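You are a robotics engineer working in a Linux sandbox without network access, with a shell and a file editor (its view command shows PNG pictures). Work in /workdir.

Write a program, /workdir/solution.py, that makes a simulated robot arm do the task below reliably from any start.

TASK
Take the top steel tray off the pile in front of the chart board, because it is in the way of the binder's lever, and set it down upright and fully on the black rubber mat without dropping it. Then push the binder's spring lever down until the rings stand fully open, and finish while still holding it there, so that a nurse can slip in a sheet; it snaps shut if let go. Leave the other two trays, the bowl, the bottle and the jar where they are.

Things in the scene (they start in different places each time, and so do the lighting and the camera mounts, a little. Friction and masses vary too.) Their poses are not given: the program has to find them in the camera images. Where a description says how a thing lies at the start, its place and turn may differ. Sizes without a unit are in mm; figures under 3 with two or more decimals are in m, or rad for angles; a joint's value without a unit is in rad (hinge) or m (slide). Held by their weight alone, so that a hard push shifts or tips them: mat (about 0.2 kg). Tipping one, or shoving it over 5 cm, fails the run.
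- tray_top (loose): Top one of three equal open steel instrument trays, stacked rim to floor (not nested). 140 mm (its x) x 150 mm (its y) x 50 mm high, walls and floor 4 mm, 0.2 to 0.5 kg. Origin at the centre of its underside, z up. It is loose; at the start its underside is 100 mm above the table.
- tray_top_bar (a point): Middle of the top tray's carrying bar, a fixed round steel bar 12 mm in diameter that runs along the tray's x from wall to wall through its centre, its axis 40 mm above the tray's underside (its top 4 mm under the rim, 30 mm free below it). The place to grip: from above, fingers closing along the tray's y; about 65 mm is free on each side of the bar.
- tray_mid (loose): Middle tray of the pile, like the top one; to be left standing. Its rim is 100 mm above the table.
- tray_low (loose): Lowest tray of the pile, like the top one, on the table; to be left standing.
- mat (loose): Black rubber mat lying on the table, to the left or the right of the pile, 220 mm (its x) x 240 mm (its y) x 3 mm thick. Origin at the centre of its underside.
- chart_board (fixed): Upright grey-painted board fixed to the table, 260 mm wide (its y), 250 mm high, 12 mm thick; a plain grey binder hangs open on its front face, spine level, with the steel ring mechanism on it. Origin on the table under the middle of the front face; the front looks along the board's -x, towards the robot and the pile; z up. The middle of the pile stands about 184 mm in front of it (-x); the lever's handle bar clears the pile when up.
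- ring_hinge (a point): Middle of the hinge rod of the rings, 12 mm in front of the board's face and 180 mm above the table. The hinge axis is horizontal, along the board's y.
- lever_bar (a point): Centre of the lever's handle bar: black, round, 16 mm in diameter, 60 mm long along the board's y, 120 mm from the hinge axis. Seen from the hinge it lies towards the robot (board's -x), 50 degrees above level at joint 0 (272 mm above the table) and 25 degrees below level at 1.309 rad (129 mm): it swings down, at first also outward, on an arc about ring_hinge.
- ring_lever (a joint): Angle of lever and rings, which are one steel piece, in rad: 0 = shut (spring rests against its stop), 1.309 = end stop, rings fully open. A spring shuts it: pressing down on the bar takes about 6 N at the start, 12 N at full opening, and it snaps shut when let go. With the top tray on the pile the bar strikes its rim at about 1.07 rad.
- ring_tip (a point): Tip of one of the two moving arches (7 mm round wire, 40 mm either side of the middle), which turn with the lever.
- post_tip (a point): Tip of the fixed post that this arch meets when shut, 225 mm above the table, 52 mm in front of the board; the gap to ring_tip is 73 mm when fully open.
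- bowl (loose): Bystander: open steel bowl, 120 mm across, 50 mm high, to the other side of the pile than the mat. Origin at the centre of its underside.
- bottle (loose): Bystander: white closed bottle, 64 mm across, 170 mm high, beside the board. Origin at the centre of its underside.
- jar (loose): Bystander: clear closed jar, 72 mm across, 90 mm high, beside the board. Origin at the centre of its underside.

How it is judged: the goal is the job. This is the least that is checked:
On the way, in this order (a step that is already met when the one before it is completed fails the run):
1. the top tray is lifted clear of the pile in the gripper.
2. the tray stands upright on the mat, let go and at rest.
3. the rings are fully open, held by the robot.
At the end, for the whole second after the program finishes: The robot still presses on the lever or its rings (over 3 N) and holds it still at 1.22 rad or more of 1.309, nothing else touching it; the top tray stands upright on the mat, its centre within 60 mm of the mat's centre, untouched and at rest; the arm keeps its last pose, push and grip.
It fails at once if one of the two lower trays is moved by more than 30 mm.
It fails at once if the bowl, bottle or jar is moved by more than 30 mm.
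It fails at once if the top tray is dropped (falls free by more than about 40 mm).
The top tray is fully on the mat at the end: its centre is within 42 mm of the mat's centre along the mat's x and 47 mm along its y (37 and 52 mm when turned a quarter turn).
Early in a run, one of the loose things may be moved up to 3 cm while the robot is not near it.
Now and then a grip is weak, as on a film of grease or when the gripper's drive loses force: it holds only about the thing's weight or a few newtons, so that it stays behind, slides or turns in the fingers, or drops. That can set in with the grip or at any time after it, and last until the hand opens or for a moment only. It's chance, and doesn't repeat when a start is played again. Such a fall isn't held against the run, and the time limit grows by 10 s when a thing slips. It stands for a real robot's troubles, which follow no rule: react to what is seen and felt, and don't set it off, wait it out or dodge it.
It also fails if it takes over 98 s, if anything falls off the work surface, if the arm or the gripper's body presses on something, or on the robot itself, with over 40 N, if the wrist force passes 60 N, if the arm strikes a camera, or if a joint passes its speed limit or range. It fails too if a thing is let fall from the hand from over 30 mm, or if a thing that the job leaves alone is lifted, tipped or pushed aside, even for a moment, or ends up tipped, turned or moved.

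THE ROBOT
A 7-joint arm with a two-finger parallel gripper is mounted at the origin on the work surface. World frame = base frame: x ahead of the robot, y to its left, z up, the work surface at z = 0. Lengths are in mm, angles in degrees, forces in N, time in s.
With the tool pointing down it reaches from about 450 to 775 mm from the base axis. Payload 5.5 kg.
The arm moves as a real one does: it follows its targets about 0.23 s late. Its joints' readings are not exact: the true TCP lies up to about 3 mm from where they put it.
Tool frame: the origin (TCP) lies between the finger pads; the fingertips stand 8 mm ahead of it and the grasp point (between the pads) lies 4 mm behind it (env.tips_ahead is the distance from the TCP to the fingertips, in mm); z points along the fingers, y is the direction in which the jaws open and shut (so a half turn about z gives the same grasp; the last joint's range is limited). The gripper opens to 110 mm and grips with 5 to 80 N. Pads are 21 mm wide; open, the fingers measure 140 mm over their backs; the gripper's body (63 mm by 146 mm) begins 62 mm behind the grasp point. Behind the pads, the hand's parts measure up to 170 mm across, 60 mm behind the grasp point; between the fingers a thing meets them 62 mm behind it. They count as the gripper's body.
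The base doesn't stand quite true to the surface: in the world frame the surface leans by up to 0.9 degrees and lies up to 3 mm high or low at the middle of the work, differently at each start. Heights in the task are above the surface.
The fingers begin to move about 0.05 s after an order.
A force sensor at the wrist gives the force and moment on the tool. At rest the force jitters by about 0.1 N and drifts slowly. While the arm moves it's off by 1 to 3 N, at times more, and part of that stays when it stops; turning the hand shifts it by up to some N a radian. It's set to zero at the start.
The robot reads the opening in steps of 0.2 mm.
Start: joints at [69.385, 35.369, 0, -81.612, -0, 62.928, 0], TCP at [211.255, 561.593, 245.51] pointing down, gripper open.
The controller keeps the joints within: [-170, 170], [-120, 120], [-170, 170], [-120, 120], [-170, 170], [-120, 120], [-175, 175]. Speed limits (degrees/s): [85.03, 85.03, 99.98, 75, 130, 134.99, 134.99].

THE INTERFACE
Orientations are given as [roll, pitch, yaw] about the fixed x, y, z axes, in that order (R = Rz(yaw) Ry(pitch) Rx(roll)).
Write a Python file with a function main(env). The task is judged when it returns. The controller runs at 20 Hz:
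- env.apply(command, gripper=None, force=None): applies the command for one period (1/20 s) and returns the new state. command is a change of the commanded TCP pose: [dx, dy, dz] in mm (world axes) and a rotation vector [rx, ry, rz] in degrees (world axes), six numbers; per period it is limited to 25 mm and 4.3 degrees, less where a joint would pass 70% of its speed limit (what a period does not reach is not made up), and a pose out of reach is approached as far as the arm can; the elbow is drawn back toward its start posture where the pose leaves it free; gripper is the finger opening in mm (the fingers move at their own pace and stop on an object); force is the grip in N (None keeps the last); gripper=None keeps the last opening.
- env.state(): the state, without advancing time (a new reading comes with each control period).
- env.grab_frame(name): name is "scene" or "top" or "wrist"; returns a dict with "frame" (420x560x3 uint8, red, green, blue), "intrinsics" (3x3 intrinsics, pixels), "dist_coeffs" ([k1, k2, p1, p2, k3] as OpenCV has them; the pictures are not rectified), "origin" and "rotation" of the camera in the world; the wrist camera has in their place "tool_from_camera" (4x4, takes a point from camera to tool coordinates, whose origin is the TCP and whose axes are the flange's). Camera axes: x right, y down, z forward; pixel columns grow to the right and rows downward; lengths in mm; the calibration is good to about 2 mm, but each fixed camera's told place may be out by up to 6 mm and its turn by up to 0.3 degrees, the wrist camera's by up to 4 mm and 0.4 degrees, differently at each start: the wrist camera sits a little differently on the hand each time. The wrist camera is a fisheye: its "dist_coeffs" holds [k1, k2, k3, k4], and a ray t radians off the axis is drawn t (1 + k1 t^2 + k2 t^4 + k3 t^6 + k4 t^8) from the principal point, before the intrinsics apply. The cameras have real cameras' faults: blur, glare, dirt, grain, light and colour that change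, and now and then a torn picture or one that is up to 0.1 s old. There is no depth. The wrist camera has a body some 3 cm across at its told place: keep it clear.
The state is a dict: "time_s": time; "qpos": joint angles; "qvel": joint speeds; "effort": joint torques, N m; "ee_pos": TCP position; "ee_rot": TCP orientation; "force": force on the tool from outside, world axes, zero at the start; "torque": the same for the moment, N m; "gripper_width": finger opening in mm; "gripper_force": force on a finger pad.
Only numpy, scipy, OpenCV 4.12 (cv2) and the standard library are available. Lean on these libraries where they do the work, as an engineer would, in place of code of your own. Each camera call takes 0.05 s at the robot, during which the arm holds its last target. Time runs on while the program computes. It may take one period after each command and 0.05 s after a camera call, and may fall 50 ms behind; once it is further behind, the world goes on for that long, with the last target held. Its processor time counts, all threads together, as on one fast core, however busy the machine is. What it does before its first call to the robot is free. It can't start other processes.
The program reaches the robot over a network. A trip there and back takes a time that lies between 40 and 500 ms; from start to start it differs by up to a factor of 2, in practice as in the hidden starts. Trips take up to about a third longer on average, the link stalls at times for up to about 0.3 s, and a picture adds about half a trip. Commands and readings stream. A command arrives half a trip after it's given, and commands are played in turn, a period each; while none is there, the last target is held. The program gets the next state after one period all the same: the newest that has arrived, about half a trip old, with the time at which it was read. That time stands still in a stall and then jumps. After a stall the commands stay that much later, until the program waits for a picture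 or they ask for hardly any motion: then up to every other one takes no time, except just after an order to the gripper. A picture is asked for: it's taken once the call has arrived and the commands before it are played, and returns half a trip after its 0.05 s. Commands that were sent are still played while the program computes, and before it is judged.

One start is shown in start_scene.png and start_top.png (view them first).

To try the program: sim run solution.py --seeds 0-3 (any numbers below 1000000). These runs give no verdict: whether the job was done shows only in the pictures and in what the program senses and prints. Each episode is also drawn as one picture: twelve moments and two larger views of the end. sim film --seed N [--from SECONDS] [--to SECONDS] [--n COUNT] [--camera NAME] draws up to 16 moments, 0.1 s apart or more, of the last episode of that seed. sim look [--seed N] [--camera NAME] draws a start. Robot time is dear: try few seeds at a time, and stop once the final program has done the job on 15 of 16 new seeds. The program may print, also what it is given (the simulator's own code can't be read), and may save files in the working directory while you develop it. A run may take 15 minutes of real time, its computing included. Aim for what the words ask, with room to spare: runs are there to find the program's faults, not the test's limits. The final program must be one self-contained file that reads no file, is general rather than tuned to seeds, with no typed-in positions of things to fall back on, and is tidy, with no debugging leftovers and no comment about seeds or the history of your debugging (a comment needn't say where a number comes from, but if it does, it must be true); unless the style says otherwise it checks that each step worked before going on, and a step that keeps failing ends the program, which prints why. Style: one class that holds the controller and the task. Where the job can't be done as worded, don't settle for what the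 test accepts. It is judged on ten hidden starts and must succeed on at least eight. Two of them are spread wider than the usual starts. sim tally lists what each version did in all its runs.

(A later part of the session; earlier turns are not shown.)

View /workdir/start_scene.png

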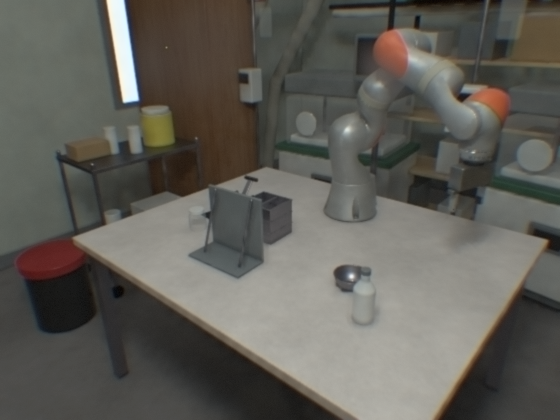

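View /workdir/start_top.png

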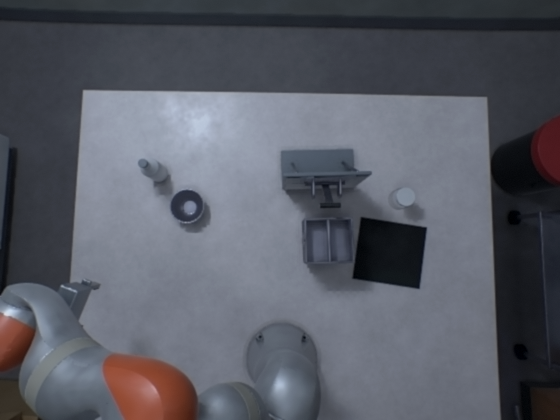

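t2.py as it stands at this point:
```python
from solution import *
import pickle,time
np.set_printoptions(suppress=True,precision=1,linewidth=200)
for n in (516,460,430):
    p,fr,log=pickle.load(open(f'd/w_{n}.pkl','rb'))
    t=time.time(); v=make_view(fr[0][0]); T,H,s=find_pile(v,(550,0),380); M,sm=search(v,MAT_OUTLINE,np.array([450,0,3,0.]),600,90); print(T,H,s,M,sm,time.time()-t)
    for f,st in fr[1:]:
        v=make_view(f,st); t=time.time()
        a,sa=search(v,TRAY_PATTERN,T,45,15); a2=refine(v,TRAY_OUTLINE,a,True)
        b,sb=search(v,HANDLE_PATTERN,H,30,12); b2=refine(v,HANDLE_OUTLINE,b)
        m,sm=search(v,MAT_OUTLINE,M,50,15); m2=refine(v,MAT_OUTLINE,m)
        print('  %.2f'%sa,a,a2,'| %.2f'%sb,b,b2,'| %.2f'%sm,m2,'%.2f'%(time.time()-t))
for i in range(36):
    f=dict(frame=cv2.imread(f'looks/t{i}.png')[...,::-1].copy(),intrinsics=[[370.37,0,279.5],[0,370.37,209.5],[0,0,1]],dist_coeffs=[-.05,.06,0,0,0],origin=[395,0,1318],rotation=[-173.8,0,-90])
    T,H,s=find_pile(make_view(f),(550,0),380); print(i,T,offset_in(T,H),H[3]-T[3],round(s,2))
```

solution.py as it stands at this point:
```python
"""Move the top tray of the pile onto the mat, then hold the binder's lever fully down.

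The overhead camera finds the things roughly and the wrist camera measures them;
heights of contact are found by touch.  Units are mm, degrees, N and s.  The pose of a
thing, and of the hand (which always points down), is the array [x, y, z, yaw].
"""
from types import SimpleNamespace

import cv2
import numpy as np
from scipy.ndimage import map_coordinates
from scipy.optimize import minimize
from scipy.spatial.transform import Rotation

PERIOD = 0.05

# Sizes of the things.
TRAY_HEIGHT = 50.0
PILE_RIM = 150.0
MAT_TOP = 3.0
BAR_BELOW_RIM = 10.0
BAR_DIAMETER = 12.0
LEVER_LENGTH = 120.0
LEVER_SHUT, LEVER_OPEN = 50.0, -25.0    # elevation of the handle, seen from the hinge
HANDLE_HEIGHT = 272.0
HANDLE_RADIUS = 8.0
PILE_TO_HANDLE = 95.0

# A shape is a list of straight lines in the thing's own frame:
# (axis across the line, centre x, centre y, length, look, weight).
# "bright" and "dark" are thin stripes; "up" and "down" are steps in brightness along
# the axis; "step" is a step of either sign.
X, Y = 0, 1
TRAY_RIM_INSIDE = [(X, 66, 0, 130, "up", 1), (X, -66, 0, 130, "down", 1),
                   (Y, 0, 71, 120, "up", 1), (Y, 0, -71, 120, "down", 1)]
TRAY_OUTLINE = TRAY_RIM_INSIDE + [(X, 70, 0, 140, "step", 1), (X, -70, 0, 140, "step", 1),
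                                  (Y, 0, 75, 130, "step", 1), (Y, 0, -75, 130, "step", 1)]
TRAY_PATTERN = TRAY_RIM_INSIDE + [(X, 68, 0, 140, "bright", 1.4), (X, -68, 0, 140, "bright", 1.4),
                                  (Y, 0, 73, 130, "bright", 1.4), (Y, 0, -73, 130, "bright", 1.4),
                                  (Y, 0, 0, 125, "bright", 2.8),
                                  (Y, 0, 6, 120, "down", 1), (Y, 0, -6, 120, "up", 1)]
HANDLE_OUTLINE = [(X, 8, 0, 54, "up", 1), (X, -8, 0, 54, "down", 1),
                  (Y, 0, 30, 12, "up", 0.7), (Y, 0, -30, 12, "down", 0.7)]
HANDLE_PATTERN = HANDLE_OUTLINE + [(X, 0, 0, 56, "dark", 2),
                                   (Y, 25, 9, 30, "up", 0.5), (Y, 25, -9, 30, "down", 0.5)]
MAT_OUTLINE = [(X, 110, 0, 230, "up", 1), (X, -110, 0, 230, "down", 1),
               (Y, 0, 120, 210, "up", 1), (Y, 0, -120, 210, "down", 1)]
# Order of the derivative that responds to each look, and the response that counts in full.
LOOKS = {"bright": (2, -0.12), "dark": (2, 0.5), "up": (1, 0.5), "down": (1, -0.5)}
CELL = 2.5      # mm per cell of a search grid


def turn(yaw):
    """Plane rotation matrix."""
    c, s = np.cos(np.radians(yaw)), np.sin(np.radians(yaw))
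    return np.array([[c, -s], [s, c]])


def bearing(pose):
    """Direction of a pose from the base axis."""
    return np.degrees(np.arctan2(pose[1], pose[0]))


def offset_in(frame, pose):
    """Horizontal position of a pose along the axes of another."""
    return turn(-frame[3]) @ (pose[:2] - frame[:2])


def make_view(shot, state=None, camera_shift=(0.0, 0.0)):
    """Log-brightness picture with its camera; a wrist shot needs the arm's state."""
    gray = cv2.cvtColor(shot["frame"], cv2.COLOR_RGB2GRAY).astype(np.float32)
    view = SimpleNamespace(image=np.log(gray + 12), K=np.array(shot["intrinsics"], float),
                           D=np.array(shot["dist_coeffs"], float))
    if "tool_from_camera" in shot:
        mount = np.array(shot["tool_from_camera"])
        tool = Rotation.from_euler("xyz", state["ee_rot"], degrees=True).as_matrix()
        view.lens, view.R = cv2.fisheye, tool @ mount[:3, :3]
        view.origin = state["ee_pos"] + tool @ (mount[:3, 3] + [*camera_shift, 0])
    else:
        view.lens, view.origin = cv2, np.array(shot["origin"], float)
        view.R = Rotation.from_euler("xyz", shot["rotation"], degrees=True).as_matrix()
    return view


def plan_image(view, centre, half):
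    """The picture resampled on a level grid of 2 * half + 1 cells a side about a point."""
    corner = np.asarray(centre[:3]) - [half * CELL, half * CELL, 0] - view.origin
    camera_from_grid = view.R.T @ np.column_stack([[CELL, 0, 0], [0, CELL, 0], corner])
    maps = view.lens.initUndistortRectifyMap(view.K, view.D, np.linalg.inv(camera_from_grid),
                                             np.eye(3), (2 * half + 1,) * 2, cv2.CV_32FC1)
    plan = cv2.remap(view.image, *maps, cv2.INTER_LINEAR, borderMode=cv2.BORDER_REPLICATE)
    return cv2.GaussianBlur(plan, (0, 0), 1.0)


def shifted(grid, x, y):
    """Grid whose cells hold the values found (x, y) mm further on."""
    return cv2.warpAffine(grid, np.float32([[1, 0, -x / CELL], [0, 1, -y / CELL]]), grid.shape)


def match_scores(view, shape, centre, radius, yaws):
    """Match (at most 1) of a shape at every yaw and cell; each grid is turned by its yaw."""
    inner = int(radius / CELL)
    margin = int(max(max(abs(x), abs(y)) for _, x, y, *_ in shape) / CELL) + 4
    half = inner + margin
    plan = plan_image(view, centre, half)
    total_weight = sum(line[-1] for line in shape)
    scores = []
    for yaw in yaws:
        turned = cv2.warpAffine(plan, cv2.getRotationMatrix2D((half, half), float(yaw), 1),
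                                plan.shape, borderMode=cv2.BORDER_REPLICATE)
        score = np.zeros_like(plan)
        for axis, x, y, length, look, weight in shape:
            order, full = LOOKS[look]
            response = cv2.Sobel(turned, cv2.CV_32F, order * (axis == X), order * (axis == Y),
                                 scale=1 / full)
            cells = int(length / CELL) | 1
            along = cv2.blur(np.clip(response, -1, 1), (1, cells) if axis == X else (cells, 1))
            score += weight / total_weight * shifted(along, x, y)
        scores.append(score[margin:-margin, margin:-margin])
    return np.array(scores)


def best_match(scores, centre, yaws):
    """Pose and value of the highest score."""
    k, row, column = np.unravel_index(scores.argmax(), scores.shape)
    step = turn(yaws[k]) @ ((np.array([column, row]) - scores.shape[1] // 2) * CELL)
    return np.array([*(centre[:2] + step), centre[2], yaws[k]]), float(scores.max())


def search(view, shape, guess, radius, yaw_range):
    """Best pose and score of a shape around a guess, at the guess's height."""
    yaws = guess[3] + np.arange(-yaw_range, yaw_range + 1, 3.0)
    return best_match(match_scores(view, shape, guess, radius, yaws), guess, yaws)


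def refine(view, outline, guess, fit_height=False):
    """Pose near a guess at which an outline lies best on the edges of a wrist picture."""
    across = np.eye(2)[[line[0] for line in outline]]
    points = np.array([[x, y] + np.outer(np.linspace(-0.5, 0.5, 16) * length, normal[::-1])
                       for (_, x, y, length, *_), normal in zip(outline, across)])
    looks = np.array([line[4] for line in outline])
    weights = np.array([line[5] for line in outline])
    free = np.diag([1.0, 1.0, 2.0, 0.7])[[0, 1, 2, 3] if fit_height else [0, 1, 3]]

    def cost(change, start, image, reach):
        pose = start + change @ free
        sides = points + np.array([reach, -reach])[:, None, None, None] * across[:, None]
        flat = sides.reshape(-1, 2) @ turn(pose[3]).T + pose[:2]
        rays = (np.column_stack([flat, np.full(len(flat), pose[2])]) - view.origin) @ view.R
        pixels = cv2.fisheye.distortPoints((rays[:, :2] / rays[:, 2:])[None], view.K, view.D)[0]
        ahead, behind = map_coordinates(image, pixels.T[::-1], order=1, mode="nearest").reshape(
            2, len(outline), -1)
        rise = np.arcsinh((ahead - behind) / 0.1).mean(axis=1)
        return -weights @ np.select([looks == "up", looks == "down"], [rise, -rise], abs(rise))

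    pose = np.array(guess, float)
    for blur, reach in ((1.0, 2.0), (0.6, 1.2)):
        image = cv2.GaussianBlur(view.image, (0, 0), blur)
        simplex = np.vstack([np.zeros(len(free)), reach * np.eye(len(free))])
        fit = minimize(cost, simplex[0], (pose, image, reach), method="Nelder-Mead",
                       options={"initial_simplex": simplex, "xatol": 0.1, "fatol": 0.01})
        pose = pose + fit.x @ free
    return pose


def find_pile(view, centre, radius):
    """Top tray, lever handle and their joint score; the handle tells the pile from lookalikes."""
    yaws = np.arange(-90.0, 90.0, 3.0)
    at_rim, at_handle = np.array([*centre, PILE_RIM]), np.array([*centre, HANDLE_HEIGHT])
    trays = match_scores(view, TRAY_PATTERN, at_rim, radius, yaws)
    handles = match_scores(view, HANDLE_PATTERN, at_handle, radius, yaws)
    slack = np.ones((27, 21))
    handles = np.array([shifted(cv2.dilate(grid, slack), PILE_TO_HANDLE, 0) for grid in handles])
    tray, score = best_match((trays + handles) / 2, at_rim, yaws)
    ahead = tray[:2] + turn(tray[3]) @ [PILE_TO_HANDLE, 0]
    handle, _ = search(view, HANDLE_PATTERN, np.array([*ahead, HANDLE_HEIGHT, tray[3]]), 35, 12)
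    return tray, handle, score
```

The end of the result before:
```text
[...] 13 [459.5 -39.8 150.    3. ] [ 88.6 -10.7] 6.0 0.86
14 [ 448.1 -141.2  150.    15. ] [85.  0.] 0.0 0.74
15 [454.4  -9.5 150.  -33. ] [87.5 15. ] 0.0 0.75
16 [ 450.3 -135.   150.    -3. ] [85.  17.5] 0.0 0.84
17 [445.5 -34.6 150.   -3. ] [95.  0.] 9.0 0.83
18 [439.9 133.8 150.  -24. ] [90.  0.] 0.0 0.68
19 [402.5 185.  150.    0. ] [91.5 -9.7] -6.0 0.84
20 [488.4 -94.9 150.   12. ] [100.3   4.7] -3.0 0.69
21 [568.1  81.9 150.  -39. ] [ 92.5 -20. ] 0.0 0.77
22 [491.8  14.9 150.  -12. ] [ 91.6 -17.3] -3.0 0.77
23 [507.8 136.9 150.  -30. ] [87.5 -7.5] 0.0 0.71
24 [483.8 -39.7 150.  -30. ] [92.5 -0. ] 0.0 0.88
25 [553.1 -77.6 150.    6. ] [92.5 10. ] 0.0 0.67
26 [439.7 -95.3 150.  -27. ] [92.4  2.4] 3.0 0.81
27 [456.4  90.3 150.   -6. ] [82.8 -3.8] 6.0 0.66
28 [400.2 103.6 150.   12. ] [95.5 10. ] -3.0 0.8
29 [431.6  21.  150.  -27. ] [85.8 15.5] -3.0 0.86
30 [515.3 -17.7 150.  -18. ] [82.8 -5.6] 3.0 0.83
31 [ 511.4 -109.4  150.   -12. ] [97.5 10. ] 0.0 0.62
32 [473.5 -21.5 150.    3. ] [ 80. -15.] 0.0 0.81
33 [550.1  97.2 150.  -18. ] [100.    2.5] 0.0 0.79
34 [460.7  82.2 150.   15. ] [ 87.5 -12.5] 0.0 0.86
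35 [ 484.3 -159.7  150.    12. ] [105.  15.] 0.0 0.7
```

```bash
cd /workdir; cat > t3.py <<'E'
from solution import *
import solution as S
import pickle,time
np.set_printoptions(suppress=True,precision=1,linewidth=200)
def patch(v,f,pose,half,k,lines):
    res=1/k; R=np.eye(3); R[:2,:2]=turn(pose[3])
    corner=pose[:3]+R@[-half,-half,0]-v.origin
    H=v.R.T@np.column_stack([R[:,0]*res,R[:,1]*res,corner]); n=int(2*half*k)
    m=v.lens.initUndistortRectifyMap(v.K,v.D,np.linalg.inv(H),np.eye(3),(n,n),cv2.CV_32FC1)
    im=cv2.remap(f['frame'][...,::-1].copy(),*m,cv2.INTER_CUBIC); im=cv2.normalize(im,None,0,255,cv2.NORM_MINMAX)
    for ax,x,y,L,*_ in lines:
        for t in np.linspace(-.5,.5,7): cv2.circle(im,(int((x+t*L*(ax==1)+half)*k),int((y+t*L*(ax==0)+half)*k)),1,(0,0,255),-1)
    return im
if __name__=='__main__':
  rows=[]
  for n in (516,460,430):
    p,fr,log=pickle.load(open(f'd/w_{n}.pkl','rb'))
    v=make_view(fr[0][0]); T,H,s=find_pile(v,(550,0),380); r=[]
    for f,st in fr[1:3]:
        v=make_view(f,st)
        a,sa=search(v,TRAY_PATTERN,T,45,15); a2=refine(v,TRAY_OUTLINE,a,True)
        b,sb=search(v,HANDLE_PATTERN,H,30,12); b2=refine(v,HANDLE_OUTLINE,b)
        r+=[patch(v,f,a2,100,2.5,TRAY_OUTLINE),patch(v,f,b2,50,5,HANDLE_OUTLINE)]
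    rows.append(np.hstack(r))
  cv2.imwrite('m.png',np.vstack(rows))
E
python3 t3.py
```

View /workdir/m.png

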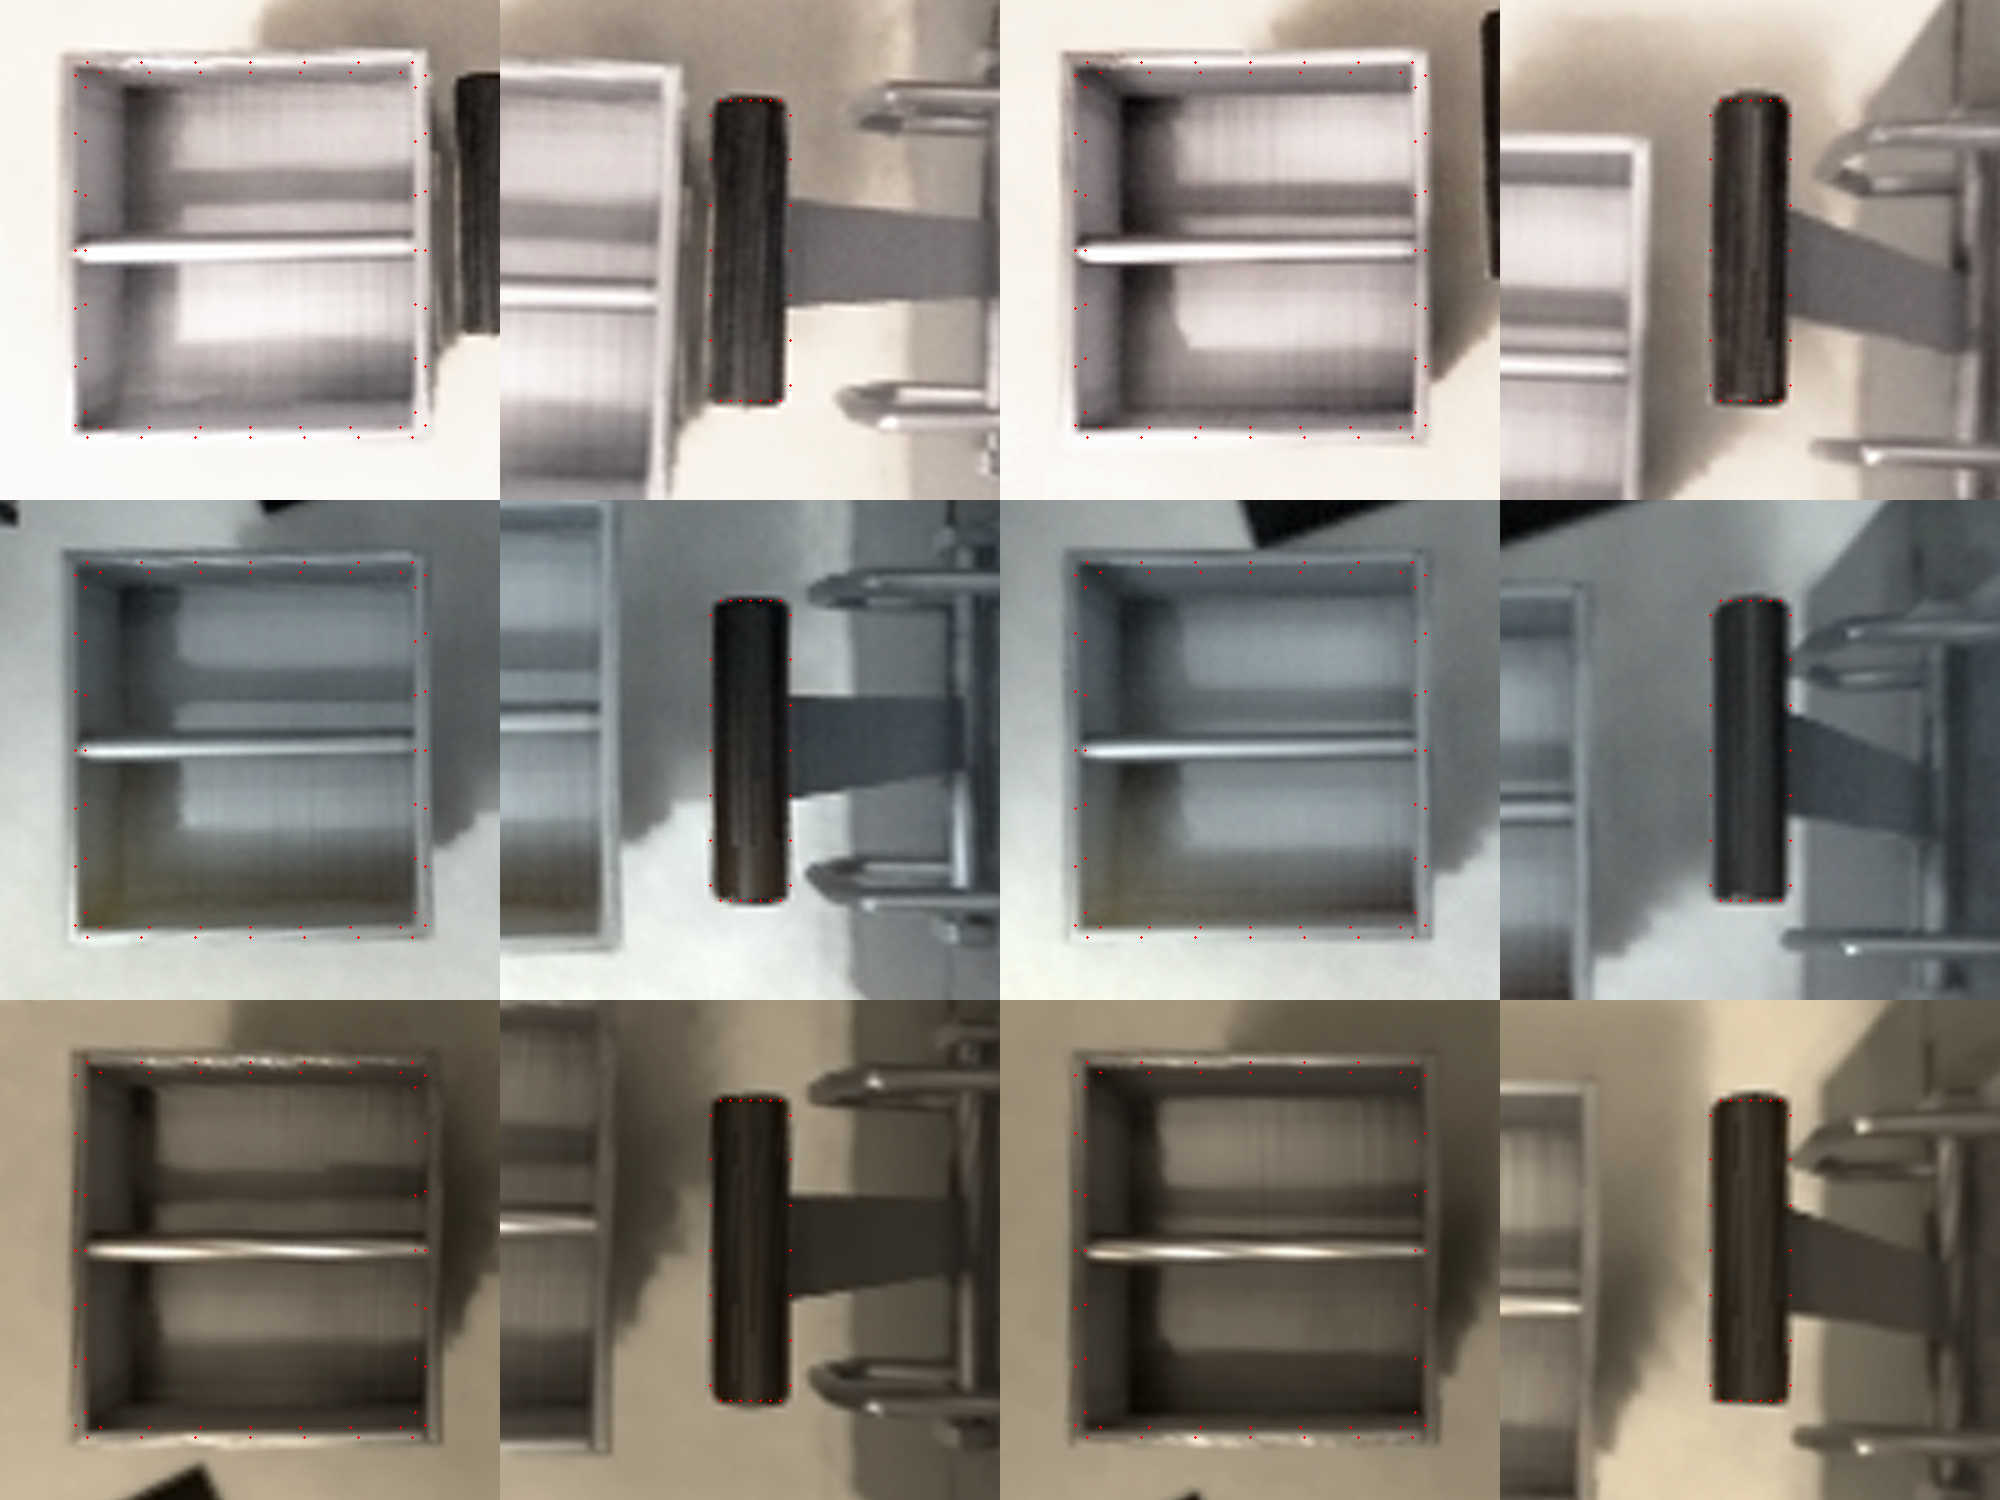

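```bash
cd /workdir; python3 - <<'E'
s=open('solution.py').read()
a=s.index('TRAY_RIM_INSIDE = ['); b=s.index('HANDLE_OUTLINE = [')
s=s[:a]+'''TRAY_OUTLINE = [(X, 66, 0, 130, "up", 1), (X, -66, 0, 130, "down", 1),
                (Y, 0, 71, 120, "up", 1), (Y, 0, -71, 120, "down", 1)]
TRAY_PATTERN = TRAY_OUTLINE + [(X, 68, 0, 140, "bright", 1.4), (X, -68, 0, 140, "bright", 1.4),
                               (Y, 0, 73, 130, "bright", 1.4), (Y, 0, -73, 130, "bright", 1.4),
                               (Y, 0, 0, 125, "bright", 2.8),
                               (Y, 0, 6, 120, "down", 1), (Y, 0, -6, 120, "up", 1)]
'''+s[b:]
s=s.replace('''are steps in brightness along
# the axis; "step" is a step of either sign.''','''are steps in brightness along the axis.''')
s=s.replace('''    looks = np.array([line[4] for line in outline])
    weights = np.array([line[5] for line in outline])
''','''    weights = np.array([weight if look == "up" else -weight for *_, look, weight in outline])
''').replace('''        rise = np.arcsinh((ahead - behind) / 0.1).mean(axis=1)
        return -weights @ np.select([looks == "up", looks == "down"], [rise, -rise], abs(rise))
''','''        return -weights @ np.arcsinh((ahead - behind) / 0.1).mean(axis=1)
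''')
open('solution.py','w').write(s)
E
python3 t2.py | head -18; python3 t3.py
```

View /workdir/m.png

```text
[516.3 -26.1 150.  -12. ] [606.1 -60.5 272.  -12. ] 0.7733497619628906 [407.  383.9   3.   -9. ] 1.0 1.2567098140716553
  0.80 [511.5 -25.  150.  -12. ] [512.6 -25.6 151.3 -12.3] | 0.89 [603.1 -62.3 272.  -15. ] [598.5 -62.5 272.  -14.5] | 0.74 [406.4 375.2   3.   -9.1] 0.04
  0.80 [514.4 -23.1 150.  -12. ] [516.1 -23.8 150.5 -12.6] | 0.84 [606.7 -58.1 272.  -12. ] [601.5 -60.1 272.  -14.6] | 1.00 [413.1 372.7   3.   -9.3] 0.04
  0.82 [514.4 -23.1 150.  -12. ] [515.9 -23.9 151.3 -12.7] | 0.69 [608.7 -50.8 272.  -15. ] [605.2 -51.2 272.  -13.9] | 1.00 [413.5 372.4   3.   -9.5] 0.04
  0.60 [516.3 -26.1 150.  -12. ] [515.8 -24.7 153.1 -12.7] | 0.13 [586.1 -45.5 272.    0. ] [582.6 -43.4 272.    3.8] | 1.00 [414.3 372.4   3.   -9.5] 0.04
  0.46 [502.6 -30.8 150.  -12. ] [505.8 -32.3 145.4 -11.9] | 0.10 [596.1 -75.5 272.    0. ] [594.1 -76.1 272.    1.8] | 1.00 [413.9 372.8   3.   -9.5] 0.04
[460.3 -57.2 150.    9. ] [559.1 -41.3 272.   12. ] 0.7052605152130127 [ 523.7 -314.7    3.   -12. ] 1.0 1.2115259170532227
  0.76 [468.9 -63.5 150.    9. ] [469.6 -65.3 150.6   8.8] | 0.94 [570.5 -49.6 272.    9. ] [567.  -48.4 272.    8.8] | 1.00 [ 552.3 -333.4    3.   -10.3] 0.05
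  0.82 [472.2 -68.  150.    9. ] [472.6 -68.  148.6   8.8] | 0.83 [573.4 -48.5 272.   12. ] [569.3 -51.9 272.    8.7] | 1.00 [ 556.  -335.3    3.   -10.4] 0.04
  0.79 [472.2 -68.  150.    9. ] [472.9 -68.6 149.7   8.6] | 0.52 [566.  -52.9 272.    9. ] [570.1 -52.8 272.    8.4] | 1.00 [ 555.3 -336.4    3.   -10.3] 0.04
  0.64 [472.2 -68.  150.    9. ] [472.6 -70.  149.8   8.6] | 0.08 [571.2  -5.8 272.   18. ] [570.2  -4.7 272.   17.1] | 0.75 [ 556.3 -336.4    3.   -10.9] 0.04
  0.63 [472.2 -68.  150.    9. ] [472.3 -70.1 148.7   8.8] | 0.11 [575.4 -35.1 272.   21. ] [571.4 -34.5 272.   22.6] | 0.80 [ 553.5 -338.4    3.   -10.3] 0.04
[430.  -12.5 150.    0. ] [528.  -17.2 272.    6. ] 0.8339686393737793 [325.1 288.6   3.  -30. ] 1.0 1.3056962490081787
  0.76 [434.7 -17.8 150.   -3. ] [442.7 -18.3 152.7  -2.3] | 0.91 [544.9 -24.  272.   -6. ] [540.6 -21.6 272.   -3. ] | 0.90 [342.4 271.9   3.  -28.5] 0.04
  0.75 [427.4 -14.9 150.   -3. ] [436.3 -15.1 151.5  -2.3] | 0.87 [530.5 -17.3 272.   -3. ] [534.  -20.8 272.   -3. ] | 1.00 [337.  275.7   3.  -28.6] 0.04
  0.81 [429.9 -15.  150.   -3. ] [436.1 -16.1 152.1  -2.5] | 0.61 [523.2 -26.7 272.   18. ] [526.  -24.7 272.   21.3] | 1.00 [337.9 274.7   3.  -28.4] 0.04
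  0.47 [438.9  14.6 150.   -3. ] [438.1  17.  151.3  -2.9] | 0.10 [508.   -9.7 272.    0. ] [505.4  -9.3 272.    1. ] | 1.00 [338.5 273.    3.  -28.7] 0.04
  0.61 [434.2 -27.7 150.   -3. ] [435.9 -27.8 145.6  -2.5] | 0.09 [495.    9.5 272.    6. ] [494.1  12.5 272.   -0. ] | 1.00 [338.4 272.9   3.  -28.7] 0.04
```

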